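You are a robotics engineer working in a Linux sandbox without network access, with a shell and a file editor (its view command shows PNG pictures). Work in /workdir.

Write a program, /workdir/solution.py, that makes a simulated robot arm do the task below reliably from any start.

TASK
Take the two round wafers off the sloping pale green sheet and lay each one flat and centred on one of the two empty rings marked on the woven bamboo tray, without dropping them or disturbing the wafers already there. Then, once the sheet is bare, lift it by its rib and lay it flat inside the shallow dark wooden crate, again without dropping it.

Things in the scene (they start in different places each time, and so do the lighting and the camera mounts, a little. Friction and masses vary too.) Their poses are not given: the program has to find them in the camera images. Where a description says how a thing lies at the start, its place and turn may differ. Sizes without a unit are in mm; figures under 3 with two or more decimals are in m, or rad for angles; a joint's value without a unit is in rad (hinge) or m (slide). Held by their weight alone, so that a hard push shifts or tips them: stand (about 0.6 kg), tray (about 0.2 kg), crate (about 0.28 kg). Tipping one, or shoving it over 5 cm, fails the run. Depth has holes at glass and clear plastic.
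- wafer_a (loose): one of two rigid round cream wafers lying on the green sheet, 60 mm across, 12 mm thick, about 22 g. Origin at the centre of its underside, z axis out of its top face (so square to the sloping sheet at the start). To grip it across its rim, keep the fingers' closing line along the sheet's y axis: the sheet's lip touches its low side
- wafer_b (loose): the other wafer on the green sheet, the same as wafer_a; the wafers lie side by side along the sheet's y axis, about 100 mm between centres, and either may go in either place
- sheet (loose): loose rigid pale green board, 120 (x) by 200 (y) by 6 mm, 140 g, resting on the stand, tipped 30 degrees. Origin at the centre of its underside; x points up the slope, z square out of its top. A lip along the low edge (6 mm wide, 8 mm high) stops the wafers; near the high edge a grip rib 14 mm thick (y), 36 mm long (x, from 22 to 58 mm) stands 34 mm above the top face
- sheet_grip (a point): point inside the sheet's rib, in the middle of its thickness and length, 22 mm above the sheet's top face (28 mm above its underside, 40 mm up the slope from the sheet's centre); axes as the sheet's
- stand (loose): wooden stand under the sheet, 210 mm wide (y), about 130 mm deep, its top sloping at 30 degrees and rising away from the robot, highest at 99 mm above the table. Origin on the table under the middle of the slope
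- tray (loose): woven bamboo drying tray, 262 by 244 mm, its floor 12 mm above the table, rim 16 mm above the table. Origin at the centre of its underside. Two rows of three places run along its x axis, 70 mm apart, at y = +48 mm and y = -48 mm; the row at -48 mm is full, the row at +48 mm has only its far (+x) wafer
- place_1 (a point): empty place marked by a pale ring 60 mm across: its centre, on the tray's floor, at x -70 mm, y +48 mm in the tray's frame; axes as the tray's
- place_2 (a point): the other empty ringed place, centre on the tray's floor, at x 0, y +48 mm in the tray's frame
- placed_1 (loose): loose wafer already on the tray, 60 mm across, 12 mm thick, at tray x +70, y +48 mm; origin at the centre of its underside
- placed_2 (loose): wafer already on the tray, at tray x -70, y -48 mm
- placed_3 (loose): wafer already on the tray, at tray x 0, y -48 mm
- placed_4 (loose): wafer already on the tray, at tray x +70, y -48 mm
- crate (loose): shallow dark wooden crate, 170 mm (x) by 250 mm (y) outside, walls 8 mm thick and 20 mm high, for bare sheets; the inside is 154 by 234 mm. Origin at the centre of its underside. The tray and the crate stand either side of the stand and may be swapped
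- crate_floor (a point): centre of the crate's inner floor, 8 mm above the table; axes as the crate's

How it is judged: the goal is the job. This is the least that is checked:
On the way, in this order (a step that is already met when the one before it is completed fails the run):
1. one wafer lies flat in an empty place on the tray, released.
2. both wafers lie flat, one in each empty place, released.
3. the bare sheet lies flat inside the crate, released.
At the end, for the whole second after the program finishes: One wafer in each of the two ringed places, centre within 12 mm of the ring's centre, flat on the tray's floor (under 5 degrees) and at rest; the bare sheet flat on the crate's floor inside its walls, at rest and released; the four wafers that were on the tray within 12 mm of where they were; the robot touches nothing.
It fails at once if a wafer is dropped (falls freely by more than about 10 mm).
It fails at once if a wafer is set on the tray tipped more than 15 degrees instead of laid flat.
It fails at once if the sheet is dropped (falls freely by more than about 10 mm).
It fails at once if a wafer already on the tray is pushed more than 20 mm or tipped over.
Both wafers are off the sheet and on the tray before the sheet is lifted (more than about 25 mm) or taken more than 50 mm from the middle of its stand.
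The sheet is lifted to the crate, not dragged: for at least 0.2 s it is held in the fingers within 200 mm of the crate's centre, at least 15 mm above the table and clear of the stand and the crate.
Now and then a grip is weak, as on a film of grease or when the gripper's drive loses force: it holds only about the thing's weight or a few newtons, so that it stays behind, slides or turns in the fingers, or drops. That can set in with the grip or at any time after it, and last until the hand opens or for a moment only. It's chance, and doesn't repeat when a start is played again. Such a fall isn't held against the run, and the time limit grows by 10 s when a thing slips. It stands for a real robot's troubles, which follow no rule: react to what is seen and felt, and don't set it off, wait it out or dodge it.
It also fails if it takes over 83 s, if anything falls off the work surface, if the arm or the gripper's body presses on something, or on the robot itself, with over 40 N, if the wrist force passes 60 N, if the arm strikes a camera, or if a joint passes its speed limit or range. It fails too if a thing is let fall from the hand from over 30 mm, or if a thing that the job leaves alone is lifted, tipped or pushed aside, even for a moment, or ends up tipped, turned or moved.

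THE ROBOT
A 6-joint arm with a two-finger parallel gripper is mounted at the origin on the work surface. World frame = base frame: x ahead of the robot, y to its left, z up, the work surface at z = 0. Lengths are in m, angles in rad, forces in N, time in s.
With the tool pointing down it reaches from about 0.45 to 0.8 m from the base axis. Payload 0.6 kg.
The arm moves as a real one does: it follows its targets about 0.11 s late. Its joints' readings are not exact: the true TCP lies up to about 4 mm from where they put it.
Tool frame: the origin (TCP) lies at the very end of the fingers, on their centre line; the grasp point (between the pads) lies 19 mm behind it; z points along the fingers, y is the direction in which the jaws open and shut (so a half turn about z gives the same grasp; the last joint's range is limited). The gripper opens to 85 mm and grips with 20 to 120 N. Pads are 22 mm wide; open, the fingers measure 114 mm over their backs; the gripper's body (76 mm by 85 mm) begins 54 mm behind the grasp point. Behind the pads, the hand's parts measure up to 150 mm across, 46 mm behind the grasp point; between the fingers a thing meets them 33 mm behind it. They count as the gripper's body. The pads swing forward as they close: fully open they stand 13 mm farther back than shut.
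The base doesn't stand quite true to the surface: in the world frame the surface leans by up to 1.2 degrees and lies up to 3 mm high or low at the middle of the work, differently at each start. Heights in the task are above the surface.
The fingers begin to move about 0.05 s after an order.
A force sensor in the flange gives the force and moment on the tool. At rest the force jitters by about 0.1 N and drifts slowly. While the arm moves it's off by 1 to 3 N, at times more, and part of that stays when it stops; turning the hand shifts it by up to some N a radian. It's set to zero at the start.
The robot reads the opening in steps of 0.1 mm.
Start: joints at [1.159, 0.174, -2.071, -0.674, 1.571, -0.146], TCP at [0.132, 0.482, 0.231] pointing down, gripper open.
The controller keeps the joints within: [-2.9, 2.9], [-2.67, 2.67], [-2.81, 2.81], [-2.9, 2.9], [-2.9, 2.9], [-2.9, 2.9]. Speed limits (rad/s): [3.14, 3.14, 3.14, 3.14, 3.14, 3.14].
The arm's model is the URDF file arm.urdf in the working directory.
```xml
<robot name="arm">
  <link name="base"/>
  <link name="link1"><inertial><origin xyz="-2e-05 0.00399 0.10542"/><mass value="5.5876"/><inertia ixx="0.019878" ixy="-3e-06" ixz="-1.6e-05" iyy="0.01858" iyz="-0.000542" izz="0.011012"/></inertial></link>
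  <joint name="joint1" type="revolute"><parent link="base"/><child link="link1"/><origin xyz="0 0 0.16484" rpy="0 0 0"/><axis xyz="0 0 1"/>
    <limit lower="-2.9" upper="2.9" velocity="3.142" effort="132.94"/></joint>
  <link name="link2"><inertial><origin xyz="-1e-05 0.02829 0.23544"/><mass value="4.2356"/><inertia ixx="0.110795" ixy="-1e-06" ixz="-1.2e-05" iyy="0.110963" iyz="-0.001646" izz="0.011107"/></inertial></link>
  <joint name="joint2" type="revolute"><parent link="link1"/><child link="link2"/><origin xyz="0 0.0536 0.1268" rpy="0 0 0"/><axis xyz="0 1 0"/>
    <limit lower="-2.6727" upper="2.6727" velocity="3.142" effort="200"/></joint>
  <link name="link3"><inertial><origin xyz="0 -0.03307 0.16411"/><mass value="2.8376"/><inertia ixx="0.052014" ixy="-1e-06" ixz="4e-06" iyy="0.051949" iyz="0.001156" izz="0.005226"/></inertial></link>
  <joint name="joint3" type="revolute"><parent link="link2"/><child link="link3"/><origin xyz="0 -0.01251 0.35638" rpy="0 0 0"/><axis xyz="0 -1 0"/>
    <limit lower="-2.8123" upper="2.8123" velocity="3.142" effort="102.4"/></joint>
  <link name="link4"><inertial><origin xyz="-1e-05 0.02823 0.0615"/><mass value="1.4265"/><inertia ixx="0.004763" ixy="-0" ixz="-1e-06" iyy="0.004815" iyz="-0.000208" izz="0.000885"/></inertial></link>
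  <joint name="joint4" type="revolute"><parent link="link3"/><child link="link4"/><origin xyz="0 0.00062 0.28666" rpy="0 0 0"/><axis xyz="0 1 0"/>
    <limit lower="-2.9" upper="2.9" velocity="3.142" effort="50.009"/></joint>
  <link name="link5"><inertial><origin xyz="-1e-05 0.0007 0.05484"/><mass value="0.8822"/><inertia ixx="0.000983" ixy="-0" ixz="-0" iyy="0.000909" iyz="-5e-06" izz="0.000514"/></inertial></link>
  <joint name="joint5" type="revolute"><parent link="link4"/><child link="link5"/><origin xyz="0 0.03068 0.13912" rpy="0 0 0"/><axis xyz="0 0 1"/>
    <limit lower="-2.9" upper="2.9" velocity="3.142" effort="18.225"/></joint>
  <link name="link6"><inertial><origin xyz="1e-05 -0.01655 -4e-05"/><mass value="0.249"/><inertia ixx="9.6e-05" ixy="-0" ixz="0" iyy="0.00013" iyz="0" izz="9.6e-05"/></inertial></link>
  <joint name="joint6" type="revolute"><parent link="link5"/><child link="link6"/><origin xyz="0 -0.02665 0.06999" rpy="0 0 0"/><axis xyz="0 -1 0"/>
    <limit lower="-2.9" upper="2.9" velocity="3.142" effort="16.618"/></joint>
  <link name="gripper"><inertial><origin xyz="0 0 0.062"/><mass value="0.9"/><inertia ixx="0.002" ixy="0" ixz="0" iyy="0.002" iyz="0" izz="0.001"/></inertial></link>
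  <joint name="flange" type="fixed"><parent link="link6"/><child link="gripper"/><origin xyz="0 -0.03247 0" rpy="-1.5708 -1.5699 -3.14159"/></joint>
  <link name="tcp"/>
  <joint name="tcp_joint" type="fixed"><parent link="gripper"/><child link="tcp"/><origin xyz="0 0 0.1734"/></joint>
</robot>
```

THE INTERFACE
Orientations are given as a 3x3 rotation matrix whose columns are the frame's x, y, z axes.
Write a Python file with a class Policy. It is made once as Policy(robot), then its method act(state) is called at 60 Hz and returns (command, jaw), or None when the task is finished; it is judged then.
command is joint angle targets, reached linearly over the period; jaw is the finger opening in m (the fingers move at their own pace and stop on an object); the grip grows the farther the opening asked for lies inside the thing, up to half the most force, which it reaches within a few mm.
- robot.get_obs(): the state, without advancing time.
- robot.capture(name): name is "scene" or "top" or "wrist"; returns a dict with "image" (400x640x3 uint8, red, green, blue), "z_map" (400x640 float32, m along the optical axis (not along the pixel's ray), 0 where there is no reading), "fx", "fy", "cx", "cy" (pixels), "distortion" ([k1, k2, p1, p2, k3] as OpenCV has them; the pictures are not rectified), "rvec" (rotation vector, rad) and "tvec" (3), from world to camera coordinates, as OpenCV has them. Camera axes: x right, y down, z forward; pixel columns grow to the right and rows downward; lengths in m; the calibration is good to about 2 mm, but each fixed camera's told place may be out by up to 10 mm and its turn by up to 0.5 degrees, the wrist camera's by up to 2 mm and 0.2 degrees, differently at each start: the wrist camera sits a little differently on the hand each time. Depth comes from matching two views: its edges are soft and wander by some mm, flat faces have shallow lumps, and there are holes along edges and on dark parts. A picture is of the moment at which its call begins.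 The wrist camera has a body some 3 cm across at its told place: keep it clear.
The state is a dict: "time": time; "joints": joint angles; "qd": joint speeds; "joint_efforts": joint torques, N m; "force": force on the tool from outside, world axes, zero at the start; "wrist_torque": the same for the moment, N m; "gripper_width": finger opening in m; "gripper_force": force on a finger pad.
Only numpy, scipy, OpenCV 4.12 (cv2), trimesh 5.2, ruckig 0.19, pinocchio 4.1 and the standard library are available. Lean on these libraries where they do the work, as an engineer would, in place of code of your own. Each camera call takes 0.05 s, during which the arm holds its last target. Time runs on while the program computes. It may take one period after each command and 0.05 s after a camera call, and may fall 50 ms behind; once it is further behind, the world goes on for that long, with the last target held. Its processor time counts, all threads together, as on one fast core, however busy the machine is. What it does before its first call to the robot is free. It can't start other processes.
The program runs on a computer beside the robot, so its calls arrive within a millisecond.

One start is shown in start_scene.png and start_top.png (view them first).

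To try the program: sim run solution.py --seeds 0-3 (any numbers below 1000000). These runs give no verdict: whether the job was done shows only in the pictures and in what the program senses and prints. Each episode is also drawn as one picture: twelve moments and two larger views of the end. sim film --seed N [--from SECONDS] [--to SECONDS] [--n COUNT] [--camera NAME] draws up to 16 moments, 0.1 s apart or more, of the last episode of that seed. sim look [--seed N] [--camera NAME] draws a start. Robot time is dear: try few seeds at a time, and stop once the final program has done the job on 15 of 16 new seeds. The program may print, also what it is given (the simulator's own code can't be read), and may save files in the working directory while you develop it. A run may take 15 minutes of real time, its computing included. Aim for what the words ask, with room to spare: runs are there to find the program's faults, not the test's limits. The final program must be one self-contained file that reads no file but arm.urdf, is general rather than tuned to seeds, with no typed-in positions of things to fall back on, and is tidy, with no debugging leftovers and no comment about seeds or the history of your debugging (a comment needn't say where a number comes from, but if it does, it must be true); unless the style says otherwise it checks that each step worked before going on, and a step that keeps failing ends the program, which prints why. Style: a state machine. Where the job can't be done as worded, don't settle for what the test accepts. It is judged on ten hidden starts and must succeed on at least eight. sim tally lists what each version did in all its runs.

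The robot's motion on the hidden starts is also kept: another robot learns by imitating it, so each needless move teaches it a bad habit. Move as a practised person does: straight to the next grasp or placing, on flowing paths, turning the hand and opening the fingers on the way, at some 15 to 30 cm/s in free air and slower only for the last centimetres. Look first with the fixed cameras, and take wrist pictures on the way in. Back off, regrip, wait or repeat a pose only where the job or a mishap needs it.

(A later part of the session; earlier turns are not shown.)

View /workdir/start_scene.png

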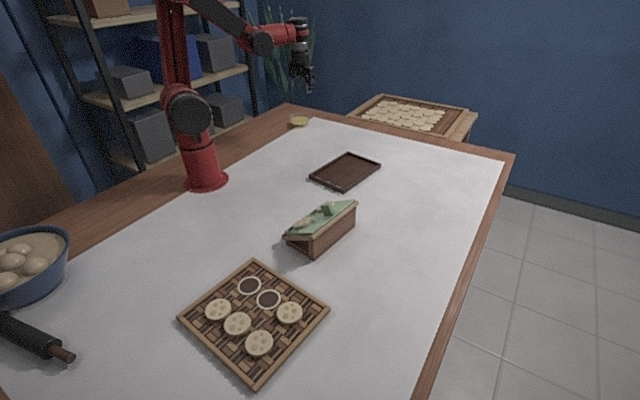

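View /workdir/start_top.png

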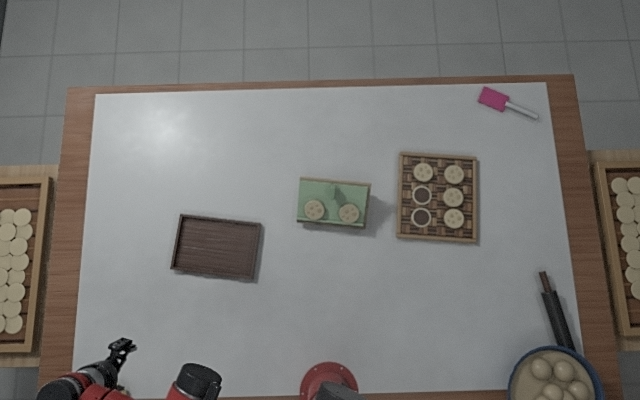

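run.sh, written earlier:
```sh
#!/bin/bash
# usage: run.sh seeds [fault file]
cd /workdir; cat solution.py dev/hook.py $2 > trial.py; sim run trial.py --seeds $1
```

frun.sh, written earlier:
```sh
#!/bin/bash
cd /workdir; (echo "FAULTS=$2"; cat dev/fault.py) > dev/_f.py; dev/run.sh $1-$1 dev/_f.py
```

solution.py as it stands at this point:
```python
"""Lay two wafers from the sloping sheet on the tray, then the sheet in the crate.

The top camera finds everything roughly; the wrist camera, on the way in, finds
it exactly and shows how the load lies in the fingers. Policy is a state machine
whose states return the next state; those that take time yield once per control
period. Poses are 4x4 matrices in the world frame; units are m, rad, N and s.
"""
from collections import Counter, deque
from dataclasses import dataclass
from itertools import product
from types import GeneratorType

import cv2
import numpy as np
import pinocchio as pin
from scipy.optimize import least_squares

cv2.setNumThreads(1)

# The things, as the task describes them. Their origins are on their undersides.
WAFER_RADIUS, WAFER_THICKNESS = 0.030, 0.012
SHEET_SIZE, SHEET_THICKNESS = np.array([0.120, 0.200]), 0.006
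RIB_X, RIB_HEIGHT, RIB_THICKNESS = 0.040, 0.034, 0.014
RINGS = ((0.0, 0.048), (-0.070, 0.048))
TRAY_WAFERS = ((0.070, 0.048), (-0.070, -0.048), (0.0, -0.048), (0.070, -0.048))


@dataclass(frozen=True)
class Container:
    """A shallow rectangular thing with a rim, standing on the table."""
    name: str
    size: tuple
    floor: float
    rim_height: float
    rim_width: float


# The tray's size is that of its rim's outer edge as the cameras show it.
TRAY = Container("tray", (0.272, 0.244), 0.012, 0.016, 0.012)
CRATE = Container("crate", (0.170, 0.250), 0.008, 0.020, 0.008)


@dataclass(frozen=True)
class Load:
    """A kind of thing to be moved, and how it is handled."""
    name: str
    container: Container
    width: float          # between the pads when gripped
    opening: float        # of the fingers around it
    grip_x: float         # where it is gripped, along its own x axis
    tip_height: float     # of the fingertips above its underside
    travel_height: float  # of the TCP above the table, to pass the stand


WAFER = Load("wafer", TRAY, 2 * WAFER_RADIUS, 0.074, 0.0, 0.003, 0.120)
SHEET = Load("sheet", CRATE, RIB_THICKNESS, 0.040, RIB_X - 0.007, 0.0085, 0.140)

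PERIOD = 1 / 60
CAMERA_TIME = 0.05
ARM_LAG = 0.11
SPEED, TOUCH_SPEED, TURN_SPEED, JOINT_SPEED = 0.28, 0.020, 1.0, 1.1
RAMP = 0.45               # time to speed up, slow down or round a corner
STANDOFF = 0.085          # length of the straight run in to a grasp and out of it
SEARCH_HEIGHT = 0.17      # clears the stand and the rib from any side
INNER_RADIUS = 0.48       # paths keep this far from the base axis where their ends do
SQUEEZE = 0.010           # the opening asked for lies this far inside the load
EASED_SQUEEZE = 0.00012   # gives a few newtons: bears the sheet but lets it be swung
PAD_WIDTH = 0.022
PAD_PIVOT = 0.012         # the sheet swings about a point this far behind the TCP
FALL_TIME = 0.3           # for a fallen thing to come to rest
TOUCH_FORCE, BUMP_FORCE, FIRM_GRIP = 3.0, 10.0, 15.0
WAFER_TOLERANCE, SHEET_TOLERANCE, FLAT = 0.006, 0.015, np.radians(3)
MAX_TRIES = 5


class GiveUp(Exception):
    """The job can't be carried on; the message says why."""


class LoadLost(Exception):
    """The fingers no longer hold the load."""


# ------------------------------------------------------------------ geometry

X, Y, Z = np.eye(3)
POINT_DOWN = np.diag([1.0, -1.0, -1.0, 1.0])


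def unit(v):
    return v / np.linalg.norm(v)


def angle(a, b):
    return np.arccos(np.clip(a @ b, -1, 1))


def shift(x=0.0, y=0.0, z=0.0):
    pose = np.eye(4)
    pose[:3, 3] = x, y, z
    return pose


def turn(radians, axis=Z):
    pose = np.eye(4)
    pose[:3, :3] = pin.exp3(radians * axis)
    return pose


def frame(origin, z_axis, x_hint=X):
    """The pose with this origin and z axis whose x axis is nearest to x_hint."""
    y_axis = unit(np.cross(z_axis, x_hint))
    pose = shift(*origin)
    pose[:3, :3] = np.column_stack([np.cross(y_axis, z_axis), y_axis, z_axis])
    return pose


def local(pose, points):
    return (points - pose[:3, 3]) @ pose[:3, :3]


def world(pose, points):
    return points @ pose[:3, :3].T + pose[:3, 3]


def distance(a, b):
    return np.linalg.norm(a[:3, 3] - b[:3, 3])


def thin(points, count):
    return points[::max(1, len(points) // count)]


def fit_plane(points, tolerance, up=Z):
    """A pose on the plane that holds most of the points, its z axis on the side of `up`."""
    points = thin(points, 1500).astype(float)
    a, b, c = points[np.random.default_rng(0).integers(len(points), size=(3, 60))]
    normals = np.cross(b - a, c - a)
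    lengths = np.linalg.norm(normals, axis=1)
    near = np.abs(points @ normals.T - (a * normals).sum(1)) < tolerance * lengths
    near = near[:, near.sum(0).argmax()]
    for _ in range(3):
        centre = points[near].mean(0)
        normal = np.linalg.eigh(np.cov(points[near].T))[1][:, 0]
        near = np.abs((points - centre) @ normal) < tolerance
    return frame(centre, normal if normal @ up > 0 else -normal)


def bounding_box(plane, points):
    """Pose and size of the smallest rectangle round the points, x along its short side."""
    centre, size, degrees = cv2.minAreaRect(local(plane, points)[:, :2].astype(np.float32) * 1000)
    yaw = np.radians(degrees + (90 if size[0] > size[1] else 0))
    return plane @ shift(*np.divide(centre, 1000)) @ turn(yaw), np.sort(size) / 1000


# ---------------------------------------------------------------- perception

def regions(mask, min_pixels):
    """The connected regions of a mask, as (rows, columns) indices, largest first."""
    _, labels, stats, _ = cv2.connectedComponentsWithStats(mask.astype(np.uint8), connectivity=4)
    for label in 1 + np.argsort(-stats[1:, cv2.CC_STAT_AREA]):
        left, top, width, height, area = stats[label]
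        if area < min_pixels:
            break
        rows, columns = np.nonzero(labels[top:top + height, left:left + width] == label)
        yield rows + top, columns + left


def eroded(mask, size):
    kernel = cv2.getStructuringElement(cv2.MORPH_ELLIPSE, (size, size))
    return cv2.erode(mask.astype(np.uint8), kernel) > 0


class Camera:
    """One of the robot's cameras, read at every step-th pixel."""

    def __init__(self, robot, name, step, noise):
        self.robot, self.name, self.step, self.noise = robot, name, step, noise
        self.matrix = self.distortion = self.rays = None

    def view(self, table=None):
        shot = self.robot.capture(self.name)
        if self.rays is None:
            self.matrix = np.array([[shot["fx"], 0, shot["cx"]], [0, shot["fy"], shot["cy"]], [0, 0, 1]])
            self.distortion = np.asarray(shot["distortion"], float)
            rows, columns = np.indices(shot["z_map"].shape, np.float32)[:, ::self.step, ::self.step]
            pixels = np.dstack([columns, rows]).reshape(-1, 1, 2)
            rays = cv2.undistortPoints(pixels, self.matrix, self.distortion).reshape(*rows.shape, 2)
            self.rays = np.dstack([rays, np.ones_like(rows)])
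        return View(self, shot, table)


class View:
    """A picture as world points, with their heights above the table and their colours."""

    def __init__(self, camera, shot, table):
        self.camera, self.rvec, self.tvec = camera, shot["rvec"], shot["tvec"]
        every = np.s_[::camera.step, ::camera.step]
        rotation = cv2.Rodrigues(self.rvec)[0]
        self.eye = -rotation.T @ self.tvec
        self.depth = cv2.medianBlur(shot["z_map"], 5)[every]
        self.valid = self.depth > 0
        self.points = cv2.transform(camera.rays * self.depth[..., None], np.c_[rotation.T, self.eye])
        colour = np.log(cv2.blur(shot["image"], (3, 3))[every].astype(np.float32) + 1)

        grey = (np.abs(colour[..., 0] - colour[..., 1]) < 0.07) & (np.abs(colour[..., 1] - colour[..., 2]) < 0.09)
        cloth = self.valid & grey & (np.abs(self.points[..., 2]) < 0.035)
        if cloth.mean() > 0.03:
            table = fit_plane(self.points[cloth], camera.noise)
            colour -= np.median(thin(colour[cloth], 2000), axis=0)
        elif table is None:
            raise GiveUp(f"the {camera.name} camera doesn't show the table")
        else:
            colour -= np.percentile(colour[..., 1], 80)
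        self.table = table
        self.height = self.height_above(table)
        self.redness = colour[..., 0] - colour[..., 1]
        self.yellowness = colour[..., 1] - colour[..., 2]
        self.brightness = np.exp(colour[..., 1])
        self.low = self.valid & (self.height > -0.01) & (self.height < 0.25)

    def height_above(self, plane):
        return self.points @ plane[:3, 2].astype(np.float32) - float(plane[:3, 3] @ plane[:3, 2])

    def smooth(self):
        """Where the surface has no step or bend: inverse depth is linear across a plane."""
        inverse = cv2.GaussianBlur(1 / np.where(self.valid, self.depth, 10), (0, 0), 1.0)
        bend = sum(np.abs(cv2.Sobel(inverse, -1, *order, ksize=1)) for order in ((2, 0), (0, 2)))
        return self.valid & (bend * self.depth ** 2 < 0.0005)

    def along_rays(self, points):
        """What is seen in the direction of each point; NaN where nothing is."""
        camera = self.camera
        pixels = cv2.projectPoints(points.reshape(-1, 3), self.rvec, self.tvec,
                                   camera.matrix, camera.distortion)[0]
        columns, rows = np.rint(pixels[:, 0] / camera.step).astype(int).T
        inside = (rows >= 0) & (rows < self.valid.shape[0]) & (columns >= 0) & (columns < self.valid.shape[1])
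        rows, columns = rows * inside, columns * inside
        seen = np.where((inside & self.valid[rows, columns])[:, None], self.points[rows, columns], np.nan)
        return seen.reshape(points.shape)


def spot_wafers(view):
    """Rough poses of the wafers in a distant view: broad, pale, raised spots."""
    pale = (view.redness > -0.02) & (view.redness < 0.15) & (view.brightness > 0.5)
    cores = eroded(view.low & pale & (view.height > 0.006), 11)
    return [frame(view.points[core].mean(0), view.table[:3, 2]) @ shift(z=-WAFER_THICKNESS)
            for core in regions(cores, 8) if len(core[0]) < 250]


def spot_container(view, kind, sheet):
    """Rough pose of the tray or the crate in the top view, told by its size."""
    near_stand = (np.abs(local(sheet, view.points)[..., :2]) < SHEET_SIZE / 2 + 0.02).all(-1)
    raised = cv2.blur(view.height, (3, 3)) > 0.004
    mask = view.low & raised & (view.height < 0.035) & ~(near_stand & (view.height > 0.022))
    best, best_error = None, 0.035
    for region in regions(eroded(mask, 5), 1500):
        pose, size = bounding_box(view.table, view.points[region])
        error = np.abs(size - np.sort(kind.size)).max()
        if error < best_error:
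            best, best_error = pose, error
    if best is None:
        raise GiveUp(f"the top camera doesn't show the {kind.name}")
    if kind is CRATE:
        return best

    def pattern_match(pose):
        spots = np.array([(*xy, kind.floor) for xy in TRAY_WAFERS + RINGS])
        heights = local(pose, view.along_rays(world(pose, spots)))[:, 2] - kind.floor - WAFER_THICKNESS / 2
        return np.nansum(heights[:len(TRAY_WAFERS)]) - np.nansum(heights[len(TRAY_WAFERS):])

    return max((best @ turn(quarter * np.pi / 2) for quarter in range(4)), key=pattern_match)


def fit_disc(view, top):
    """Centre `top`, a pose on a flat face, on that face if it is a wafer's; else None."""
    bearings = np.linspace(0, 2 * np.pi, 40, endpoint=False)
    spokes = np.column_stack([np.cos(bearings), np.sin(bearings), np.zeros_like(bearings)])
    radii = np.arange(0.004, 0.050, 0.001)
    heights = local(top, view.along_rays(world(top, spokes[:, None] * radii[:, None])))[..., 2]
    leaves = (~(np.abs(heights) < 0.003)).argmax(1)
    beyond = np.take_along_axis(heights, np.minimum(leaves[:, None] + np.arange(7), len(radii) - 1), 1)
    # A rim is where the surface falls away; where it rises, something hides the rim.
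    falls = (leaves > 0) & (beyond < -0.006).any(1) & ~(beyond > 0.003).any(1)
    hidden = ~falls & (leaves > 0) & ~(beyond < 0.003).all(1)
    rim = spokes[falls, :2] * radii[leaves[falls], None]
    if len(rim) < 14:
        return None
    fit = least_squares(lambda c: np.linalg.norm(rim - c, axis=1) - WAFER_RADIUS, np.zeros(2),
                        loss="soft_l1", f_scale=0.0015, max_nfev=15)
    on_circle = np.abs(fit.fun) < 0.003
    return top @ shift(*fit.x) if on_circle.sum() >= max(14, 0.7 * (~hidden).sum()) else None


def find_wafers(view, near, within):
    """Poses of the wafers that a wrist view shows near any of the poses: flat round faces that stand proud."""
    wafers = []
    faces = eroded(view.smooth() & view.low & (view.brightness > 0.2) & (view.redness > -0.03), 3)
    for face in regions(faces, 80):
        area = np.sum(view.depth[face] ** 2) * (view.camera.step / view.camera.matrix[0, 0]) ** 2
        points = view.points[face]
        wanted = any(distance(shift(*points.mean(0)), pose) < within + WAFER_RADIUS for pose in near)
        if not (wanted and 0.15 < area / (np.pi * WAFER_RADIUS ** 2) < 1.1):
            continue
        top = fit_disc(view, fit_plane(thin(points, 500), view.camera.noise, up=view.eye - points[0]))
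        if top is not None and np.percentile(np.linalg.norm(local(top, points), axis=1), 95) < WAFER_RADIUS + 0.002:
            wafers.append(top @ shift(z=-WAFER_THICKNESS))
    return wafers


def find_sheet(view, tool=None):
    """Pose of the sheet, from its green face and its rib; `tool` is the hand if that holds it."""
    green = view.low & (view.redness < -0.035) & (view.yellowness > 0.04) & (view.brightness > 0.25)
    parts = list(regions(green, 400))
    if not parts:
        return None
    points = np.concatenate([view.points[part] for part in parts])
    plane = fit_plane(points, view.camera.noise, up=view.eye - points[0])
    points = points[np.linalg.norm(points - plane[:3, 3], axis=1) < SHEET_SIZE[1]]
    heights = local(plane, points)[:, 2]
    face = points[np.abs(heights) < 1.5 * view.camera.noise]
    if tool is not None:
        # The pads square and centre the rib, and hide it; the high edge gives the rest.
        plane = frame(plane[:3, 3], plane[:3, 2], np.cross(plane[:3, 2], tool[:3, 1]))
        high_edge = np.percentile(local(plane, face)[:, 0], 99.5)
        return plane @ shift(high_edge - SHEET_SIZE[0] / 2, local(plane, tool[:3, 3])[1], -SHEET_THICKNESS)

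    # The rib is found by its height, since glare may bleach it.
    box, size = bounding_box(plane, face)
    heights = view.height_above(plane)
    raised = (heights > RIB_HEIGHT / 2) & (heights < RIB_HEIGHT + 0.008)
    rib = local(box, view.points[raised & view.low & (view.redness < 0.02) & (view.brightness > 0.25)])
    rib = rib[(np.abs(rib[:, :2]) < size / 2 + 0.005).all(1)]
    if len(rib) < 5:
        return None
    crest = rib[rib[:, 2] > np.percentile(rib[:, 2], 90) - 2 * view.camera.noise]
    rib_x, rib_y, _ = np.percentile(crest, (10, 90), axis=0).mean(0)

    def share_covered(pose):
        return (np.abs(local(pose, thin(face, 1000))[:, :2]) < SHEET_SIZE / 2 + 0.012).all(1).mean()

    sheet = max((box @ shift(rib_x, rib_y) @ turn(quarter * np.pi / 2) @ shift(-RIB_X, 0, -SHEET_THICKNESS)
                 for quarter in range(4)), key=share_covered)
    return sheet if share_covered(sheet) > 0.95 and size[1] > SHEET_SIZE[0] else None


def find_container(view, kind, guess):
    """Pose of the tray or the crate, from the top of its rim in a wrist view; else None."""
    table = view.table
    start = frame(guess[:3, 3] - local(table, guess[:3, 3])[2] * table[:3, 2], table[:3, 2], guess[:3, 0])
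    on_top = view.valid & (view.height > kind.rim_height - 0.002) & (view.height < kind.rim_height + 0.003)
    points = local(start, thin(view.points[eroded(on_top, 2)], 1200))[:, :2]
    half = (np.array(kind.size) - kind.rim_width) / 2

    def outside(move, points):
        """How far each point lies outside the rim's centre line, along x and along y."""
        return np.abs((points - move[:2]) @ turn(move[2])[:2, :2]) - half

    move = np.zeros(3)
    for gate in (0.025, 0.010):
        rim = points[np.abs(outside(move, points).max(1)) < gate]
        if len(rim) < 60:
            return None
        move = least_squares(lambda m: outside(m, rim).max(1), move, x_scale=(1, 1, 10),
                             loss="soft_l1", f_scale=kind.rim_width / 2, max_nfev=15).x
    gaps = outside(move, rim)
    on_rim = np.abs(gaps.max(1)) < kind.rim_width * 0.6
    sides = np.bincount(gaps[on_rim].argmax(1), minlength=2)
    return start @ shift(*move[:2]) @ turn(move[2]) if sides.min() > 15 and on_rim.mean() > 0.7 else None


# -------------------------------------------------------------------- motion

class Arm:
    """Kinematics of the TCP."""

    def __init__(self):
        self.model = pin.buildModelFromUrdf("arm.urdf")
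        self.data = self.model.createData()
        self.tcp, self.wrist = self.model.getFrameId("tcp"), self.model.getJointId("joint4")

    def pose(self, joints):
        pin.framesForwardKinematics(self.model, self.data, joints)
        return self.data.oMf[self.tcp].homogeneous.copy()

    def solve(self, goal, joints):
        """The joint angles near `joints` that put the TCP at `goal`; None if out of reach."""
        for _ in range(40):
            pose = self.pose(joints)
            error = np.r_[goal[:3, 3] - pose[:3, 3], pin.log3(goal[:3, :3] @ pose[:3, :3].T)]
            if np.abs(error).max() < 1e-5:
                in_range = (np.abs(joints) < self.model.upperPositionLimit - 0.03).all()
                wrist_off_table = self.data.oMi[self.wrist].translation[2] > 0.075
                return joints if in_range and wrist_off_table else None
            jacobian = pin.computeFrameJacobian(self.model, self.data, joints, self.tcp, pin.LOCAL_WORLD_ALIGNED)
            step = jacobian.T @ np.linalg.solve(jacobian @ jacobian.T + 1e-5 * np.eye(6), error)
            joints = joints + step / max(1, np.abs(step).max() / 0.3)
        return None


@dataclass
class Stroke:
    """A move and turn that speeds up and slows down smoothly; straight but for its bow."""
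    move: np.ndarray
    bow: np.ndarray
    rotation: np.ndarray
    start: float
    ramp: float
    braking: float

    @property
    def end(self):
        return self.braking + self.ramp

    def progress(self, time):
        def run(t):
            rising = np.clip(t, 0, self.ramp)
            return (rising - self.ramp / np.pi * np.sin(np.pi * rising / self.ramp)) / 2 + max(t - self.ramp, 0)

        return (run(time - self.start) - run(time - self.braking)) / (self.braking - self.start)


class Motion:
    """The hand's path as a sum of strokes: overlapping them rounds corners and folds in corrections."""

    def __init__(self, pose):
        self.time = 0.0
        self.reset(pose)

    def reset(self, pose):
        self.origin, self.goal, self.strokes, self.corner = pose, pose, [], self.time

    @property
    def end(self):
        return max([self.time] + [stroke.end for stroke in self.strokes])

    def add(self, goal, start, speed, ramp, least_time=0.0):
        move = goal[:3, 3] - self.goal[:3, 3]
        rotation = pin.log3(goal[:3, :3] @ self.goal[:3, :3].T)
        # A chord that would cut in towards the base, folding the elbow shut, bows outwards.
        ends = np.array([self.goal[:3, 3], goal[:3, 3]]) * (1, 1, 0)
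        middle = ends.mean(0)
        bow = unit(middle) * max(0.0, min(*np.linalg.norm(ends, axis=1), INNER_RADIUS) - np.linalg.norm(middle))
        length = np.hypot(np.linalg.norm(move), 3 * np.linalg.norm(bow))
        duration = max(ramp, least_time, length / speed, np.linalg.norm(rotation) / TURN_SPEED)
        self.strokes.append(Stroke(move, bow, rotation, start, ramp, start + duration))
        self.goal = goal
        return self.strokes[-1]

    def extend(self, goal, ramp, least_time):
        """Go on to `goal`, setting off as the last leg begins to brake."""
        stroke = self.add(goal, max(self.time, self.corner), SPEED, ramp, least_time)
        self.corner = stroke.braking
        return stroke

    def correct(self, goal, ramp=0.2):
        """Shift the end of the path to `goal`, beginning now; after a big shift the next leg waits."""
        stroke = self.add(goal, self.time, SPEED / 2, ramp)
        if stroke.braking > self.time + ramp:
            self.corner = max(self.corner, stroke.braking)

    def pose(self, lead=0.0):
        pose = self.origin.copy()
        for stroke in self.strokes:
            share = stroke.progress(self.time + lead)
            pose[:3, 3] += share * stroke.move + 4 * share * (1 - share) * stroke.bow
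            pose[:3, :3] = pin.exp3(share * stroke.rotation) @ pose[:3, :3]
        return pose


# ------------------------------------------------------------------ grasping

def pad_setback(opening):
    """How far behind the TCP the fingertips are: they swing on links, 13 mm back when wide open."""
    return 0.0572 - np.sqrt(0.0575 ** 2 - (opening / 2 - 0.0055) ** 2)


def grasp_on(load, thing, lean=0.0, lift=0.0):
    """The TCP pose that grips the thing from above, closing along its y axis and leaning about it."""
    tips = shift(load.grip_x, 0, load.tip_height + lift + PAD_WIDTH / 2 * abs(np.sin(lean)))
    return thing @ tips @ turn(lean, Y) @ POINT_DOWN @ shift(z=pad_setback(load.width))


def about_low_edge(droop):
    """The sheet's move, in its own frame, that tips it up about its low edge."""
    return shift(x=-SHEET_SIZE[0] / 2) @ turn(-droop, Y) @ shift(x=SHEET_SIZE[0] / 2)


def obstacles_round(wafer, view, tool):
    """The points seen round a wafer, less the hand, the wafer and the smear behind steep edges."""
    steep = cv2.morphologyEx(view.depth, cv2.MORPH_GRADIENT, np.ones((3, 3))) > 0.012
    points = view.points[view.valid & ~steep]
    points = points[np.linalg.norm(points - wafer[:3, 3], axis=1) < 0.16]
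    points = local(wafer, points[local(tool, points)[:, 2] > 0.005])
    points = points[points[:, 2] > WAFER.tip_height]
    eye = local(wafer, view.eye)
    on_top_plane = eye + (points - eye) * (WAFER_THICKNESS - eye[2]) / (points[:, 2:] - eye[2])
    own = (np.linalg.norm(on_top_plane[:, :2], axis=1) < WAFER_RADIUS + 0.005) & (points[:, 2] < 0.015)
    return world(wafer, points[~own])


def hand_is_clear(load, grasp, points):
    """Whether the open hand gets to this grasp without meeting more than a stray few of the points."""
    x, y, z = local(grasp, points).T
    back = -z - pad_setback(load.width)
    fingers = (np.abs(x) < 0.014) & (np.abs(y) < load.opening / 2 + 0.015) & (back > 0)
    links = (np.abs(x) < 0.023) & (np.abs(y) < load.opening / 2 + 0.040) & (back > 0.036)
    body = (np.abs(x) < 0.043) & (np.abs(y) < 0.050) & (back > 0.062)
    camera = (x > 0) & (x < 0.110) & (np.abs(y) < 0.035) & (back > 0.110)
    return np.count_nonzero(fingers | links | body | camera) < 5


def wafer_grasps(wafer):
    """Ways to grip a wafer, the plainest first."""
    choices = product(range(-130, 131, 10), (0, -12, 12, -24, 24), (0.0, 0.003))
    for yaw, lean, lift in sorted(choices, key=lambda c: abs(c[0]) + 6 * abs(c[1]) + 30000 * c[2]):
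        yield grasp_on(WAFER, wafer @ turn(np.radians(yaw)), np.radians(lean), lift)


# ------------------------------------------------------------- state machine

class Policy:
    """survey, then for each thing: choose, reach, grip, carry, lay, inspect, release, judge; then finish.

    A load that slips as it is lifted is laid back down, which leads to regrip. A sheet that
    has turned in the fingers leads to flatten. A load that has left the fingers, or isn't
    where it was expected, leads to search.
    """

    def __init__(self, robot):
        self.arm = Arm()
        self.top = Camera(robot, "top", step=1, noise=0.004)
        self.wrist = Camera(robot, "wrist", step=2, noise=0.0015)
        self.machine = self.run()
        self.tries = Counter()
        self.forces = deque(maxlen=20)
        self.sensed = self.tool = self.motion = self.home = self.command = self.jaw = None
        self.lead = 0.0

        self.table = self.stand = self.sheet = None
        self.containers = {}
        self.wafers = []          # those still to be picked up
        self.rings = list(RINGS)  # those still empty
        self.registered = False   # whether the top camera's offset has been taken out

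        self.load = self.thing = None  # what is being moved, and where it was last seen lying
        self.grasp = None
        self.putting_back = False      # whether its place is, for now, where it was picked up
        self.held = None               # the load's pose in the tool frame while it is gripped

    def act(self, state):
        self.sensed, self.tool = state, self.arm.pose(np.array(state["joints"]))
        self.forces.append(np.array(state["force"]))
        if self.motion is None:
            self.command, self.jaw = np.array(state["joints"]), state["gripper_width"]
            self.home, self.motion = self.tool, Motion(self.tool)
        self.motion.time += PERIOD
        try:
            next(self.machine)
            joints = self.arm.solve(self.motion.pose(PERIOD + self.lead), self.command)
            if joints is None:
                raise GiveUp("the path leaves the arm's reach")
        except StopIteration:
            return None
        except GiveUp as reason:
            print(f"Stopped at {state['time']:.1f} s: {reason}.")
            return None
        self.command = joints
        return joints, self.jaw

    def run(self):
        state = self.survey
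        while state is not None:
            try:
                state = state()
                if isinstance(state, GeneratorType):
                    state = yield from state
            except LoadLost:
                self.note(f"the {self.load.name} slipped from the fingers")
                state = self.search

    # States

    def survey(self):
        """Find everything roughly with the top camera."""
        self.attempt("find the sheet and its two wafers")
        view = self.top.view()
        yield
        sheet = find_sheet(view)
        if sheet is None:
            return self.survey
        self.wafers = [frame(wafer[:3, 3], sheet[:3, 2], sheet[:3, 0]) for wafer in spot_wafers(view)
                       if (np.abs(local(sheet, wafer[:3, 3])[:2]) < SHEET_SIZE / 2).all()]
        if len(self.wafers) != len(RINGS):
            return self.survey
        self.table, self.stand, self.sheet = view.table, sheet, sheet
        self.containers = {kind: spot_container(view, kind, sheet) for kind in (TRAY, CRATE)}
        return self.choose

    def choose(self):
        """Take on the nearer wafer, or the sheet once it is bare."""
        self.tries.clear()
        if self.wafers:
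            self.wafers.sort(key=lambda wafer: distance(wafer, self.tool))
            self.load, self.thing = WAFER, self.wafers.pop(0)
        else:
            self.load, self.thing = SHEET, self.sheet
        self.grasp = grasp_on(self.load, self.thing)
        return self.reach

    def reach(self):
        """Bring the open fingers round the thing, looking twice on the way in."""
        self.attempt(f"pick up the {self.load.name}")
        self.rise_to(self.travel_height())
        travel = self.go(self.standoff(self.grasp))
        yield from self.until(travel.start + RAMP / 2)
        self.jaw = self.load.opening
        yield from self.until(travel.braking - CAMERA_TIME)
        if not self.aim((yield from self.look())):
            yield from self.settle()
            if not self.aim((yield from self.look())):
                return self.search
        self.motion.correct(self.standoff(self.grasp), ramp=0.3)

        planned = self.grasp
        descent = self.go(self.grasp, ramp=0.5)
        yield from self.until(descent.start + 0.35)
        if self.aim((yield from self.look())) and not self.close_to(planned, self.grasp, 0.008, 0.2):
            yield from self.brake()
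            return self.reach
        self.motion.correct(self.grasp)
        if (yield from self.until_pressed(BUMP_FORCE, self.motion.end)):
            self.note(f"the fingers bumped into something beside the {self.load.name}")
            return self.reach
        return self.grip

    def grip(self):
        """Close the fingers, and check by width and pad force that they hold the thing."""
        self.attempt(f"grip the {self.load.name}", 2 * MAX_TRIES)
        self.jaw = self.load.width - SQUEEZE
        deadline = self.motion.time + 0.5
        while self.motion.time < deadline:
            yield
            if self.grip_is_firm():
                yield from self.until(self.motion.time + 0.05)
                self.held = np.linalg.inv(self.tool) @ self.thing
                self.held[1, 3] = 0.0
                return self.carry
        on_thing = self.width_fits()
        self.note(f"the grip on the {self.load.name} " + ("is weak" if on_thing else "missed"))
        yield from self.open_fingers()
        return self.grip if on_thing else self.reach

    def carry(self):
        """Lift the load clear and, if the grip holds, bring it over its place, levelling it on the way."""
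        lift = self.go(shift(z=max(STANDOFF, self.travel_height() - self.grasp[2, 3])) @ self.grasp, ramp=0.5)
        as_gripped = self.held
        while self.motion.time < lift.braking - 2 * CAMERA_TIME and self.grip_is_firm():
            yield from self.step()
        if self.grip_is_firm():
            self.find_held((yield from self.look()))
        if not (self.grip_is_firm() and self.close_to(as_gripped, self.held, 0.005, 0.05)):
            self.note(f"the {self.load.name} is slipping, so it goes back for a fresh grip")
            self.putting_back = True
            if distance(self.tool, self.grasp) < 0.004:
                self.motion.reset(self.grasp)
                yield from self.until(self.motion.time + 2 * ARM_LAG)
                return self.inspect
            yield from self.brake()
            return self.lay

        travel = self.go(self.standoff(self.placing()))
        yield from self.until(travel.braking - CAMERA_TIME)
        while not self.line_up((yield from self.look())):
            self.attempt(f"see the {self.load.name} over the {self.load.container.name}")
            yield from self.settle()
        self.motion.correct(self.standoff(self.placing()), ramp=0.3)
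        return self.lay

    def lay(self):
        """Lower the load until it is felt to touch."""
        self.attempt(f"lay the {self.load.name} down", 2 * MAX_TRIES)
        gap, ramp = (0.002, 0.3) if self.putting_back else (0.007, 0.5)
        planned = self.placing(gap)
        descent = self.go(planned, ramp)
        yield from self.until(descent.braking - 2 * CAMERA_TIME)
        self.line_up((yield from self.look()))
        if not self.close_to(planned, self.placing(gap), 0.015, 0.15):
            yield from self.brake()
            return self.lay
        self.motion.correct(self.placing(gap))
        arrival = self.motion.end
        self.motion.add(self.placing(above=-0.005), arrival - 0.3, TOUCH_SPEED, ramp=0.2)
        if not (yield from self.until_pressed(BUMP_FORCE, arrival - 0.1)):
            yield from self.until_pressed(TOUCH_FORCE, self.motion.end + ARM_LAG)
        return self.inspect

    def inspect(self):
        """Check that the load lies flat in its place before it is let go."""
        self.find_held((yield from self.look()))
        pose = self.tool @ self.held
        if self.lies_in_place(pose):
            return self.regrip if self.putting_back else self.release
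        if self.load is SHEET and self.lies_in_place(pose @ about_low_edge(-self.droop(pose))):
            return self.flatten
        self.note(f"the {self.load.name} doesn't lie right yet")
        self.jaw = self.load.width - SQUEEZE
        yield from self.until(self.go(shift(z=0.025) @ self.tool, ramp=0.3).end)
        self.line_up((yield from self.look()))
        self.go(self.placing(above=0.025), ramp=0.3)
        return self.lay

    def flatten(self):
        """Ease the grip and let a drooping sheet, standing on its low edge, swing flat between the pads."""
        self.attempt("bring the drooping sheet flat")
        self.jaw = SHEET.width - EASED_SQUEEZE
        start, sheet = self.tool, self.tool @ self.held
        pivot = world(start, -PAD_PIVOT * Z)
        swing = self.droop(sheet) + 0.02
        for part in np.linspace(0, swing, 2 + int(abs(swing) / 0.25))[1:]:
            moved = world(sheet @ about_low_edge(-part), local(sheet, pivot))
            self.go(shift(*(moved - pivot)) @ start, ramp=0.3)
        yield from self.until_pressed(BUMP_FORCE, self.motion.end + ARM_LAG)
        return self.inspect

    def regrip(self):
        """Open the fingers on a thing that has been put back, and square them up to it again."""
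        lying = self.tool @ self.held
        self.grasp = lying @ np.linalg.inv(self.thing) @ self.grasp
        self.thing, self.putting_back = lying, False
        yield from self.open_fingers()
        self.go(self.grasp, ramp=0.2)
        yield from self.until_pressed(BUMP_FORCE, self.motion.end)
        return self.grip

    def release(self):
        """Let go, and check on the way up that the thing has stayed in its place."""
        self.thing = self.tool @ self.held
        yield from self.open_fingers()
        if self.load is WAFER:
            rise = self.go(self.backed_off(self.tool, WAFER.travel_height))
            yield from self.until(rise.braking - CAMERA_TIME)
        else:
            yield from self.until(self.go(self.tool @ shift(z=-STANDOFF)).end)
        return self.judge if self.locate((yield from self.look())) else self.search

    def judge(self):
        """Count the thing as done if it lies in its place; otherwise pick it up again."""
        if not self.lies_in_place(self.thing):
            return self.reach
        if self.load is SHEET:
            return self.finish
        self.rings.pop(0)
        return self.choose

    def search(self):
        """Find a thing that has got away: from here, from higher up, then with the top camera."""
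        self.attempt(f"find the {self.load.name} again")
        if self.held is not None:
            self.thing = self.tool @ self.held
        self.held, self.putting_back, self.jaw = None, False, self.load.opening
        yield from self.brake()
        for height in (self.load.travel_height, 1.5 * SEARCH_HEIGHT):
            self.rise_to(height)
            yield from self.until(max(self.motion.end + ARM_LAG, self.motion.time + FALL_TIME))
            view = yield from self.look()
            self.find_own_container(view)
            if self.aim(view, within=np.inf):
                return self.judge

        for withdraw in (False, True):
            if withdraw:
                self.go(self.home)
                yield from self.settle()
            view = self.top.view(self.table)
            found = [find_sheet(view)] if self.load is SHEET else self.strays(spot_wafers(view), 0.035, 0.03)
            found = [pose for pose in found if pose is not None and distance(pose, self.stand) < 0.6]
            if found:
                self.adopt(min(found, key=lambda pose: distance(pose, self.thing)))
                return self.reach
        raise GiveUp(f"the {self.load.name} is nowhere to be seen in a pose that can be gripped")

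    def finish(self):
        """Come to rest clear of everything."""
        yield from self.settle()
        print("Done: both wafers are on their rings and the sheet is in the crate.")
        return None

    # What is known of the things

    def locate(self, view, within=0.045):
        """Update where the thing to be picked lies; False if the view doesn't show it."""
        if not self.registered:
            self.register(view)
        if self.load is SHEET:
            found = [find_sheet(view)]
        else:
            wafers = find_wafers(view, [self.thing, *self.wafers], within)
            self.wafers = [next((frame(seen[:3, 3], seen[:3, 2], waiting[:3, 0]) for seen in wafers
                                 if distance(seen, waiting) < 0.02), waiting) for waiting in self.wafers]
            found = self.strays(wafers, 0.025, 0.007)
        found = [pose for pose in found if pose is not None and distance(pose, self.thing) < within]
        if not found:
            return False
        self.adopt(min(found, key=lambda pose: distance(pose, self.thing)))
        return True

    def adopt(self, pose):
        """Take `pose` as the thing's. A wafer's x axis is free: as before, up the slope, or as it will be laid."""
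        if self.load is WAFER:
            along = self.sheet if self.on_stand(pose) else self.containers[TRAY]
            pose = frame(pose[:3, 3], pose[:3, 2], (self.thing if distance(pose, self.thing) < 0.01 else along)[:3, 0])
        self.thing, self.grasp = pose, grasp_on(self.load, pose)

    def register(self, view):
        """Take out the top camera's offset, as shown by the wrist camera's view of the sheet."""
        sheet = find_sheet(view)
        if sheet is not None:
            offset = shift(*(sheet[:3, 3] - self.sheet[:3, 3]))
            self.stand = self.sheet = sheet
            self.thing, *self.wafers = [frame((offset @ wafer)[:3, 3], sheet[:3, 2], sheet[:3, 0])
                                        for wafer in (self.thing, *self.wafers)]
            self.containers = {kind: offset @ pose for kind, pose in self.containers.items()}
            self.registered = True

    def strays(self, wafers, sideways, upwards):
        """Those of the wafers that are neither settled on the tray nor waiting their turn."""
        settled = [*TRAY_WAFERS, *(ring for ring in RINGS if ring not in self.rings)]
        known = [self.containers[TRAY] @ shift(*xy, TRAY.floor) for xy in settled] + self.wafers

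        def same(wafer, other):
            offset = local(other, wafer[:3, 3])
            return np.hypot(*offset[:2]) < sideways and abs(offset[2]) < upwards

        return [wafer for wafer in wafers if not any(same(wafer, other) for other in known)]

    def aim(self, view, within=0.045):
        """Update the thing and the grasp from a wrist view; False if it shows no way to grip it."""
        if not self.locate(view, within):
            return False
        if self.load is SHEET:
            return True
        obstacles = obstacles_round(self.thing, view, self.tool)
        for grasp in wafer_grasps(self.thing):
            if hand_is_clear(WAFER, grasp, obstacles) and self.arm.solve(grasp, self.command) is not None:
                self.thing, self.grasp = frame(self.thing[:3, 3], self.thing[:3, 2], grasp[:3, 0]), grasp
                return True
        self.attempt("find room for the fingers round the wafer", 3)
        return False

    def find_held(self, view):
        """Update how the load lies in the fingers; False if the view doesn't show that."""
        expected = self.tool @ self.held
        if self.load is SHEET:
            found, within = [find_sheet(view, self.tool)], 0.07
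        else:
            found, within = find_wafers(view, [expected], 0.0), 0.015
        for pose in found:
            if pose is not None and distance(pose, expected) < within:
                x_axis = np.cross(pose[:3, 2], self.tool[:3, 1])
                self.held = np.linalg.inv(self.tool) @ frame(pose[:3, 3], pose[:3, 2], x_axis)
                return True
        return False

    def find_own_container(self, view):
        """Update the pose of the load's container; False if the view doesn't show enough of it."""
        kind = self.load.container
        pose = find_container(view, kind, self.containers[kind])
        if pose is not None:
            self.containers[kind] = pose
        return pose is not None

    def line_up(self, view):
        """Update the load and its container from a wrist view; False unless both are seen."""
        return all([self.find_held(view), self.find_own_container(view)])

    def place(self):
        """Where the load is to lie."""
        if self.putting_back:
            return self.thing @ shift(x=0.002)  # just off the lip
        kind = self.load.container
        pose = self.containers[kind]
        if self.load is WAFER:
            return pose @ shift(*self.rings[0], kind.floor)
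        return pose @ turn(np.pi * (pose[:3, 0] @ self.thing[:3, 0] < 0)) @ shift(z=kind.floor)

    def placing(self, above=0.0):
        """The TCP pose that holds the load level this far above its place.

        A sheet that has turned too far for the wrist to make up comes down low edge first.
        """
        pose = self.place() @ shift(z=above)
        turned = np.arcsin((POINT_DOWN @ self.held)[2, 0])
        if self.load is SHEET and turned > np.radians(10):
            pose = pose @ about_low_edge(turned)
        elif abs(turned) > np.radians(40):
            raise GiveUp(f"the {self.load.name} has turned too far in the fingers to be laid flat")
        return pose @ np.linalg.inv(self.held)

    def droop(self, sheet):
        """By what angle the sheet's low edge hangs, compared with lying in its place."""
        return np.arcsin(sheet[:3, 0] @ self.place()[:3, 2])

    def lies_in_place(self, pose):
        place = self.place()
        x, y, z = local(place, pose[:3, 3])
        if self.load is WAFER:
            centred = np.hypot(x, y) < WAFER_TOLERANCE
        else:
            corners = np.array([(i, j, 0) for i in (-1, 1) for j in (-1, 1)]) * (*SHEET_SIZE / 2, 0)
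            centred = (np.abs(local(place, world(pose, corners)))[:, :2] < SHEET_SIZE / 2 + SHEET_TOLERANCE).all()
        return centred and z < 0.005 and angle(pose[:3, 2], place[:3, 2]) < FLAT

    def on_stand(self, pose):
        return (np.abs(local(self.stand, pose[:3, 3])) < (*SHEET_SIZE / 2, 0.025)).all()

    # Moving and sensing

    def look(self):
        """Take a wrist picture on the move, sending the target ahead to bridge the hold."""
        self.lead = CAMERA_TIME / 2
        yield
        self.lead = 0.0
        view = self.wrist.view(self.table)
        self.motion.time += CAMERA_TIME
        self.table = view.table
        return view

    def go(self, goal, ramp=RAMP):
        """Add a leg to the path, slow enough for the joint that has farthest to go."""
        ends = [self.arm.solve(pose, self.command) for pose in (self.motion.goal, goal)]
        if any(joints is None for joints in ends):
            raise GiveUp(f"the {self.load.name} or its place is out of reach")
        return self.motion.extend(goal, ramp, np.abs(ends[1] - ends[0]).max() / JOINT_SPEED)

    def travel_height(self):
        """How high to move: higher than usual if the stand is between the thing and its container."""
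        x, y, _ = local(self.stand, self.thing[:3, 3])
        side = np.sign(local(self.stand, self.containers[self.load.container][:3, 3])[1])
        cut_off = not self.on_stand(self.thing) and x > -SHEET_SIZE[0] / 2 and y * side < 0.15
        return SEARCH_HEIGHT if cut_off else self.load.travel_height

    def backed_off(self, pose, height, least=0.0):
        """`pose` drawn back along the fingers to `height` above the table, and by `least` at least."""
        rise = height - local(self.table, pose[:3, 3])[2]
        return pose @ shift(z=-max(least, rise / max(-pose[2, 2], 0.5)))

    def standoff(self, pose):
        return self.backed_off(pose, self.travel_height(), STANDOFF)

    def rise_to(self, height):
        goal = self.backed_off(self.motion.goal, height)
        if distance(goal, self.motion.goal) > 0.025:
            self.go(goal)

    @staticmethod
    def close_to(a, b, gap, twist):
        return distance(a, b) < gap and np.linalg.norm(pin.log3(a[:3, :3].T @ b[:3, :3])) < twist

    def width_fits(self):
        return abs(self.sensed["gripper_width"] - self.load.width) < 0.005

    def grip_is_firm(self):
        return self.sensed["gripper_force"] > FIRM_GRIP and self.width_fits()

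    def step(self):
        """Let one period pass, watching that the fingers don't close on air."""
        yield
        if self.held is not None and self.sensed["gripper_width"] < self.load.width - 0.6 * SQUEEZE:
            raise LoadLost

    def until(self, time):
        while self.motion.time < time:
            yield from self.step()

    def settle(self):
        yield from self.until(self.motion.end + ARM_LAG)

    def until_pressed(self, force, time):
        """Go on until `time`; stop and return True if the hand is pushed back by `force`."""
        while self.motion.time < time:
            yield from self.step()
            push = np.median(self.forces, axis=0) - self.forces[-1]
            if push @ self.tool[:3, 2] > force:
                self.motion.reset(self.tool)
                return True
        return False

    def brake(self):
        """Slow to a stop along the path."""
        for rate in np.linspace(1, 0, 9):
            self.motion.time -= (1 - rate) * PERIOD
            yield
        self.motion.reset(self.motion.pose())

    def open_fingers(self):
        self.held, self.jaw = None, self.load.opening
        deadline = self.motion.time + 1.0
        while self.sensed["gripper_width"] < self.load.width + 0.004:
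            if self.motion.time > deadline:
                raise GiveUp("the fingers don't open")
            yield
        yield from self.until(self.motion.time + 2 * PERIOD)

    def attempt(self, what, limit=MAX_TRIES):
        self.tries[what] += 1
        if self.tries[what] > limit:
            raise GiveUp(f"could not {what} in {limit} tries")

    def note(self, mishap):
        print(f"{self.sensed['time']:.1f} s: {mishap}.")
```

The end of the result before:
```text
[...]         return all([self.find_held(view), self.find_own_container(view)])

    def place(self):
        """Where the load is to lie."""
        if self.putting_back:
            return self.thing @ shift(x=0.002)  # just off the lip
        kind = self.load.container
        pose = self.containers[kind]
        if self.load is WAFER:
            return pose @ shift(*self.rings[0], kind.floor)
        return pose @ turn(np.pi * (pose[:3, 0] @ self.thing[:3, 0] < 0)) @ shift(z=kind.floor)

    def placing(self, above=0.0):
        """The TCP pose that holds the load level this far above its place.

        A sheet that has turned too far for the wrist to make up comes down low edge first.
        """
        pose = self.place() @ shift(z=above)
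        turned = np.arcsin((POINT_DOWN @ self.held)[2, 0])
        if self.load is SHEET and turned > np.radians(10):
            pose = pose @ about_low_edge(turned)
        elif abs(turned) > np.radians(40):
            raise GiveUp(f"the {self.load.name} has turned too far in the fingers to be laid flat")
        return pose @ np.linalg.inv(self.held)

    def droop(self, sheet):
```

```bash
cd /workdir; python3 - <<'E'
s=open('solution.py').read()
def rep(a,b,n=1):
    global s
    assert s.count(a)==n,a
    s=s.replace(a,b)
rep('''        if self.aim((yield from self.look())) and not self.close_to(planned, self.grasp, 0.008, 0.2):
''','''        view = yield from self.look()
        if self.locate(view) and not (self.plan_grasp(view) and close_to(planned, self.grasp, 0.008, 0.2)):
''')
rep('''        if not self.locate(view, within):
            return False
        if self.load is SHEET:
''','''        return self.locate(view, within) and self.plan_grasp(view)

    def plan_grasp(self, view):
        """Choose the plainest grasp that leaves the hand room; the sheet has only the one."""
        if self.load is SHEET:
''')
rep('''    @staticmethod
    def close_to(a, b, gap, twist):
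        return distance(a, b) < gap and np.linalg.norm(pin.log3(a[:3, :3].T @ b[:3, :3])) < twist

''','')
rep('self.close_to(','close_to(',2)
rep('''def thin(''','''def close_to(a, b, gap, twist):
    return distance(a, b) < gap and np.linalg.norm(pin.log3(a[:3, :3].T @ b[:3, :3])) < twist


def thin(''')
open('solution.py','w').write(s)
E
cat > dev/frun2.sh <<'E'
#!/bin/bash
cd /workdir; (echo "FAULTS=$2"; cat dev/fault.py; cat <<'F'
class Policy(Policy):
    def aim(s,view,within=.045):
        if s.name=='search' and s.load is WAFER and len(s.rings)==2: return False
        return super().aim(view,within)
F
) > dev/_f.py; dev/run.sh $1-$1 dev/_f.py
E
chmod +x dev/frun2.sh; dev/frun2.sh 11 "[(('w',1),1.1,None,-1),(('w',3),0.75,None,-1),(('s',1),0.9,None,-1)]"; dev/frun.sh 12 "[(('w',1),1.25,None,-1),(('s',1),0.62,None,0.012)]"
```

```text
seed 11: ran (37.13 s, 0.1 s of it while the program computed)
  peaks (forces smoothed over 0.04 s; joint_speed as a share of its limit): {'wrist_N': 6.1, 'joint_speed': 0.43}
  printed:
    5.0 s: the wafer slipped from the fingers.
       held wafer [ 1.2 -1.   0.8] rot [-0.2  0.3  0. ] at [ 0.4  0.6 -1.1] rot [0.  0.1 0. ]
       lies wafer [ 0.1  0.8 -1. ] rot [-0.1 -0.1  0. ]
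    16.9 s: the wafer slipped from the fingers.
       lies wafer [  90.  -407.2  -12.6] rot [-0.1  0.1 -0. ]
       held wafer [ 1.  -1.3  0.4] rot [-0.2  0.4  0. ] at [ 0.5  0.1 -1.2] rot [0.1 0.1 0. ]
       lies wafer [ 0.   0.5 -1. ] rot [-0.1 -0.2  0. ]
    27.6 s: the sheet slipped from the fingers.
       lies sheet [ 22.4 196.6  59.9] rot [ -5.3 -29.3 -20.3]
       held sheet [-33.1  -0.   -9.7] rot [-0.1  0.1  0. ] at [-0.4 -0.2 -1.1] rot [-0.   0.1 -0. ]
       lies sheet [-0.8 -1.5 -0.6] rot [-0.   0.1 -0.1]
    Done: both wafers are on their rings and the sheet is in the crate.
    survey@0.0 choose@0.1 reach@0.1 grip@3.4 carry@3.6 search@5.0 reach@6.6 grip@9.0 carry@9.2 lay@10.8 inspect@12.2 release@12.2 judge@12.9 choose@12.9 reach@12.9 grip@15.6 carry@15.8 search@16.9 judge@17.3 reach@17.3 grip@19.1 carry@19.4 lay@21.4 inspect@22.7 release@22.8 judge@23.4 choose@23.4 reach@23.4 grip@26.1 carry@26.4 search@27.6 judge@28.1 reach@28.1 reach@29.6 grip@31.1 carry@31.4 lay@33.0 inspect@34.3 release@34.4 judge@35.5 finish@35.5 | qd 1.19 14.3
    log 598818853
seed 11 drawn, picture: /workdir/pics/film_25_11.png
1 run
seed 12: ran (28.8 s, 0.07 s of it while the program computed)
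  peaks (forces smoothed over 0.04 s; joint_speed as a share of its limit): {'wrist_N': 11.59, 'joint_speed': 0.44}
  printed:
    3.7 s: the wafer is slipping, so it goes back for a fresh grip.
        regrip [ 1.7 -0.3  1.9] rot [-0.1  0.   0. ] at [-0.8 -0.4 -0.4] rot [-0.2  0.1  0. ]
       held wafer [ 0.6 -0.2  1.5] rot [ 0.   0.3 -0. ] at [ 0.5 -0.7 -0.7] rot [-0.   0.2 -0. ]
       lies wafer [ 0.3 -0.7 -0.7] rot [ 0.  -0.1 -0. ]
       held wafer [-0.1 -0.4  0.2] rot [-0.2  0.5  0. ] at [ 0.3 -0.3 -0.8] rot [-0.1  0.1  0. ]
       lies wafer [ 0.  -0.2 -0.8] rot [ 0.  -0.1  0. ]
    18.2 s: the sheet slipped from the fingers.
       lies sheet [  49.8 -199.3   17.6] rot [-15.3 -19.3 -76.4]
    21.6 s: the sheet is slipping, so it goes back for a fresh grip.
        regrip [-33.   -0.  -11.7] rot [-0.2  0.1  0. ] at [-0.6  2.1 -0.5] rot [ 0.2  0.  -0.1]
       held sheet [-33.2   0.   -8.9] rot [ 0.   0.6 -0. ] at [ 0.3  0.3 -0.7] rot [0.  0.1 0. ]
       lies sheet [ 0.1  1.1 -0.5] rot [0.  0.1 0. ]
    Done: both wafers are on their rings and the sheet is in the crate.
    survey@0.0 choose@0.1 reach@0.1 grip@3.2 carry@3.5 inspect@3.9 regrip@3.9 grip@4.5 carry@4.7 lay@6.4 inspect@7.8 release@7.8 judge@8.4 choose@8.4 reach@8.4 grip@10.7 carry@10.9 lay@12.3 inspect@13.7 release@13.7 judge@14.3 choose@14.3 reach@14.3 grip@16.4 carry@16.8 search@18.2 judge@18.6 reach@18.6 grip@21.0 carry@21.3 inspect@21.8 regrip@21.8 grip@22.4 carry@22.8 lay@24.6 inspect@26.0 release@26.0 judge@27.2 finish@27.2 | qd 1.18 12.3167
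    log 647658100
seed 12 drawn, picture: /workdir/pics/film_26_12.png
1 run
```

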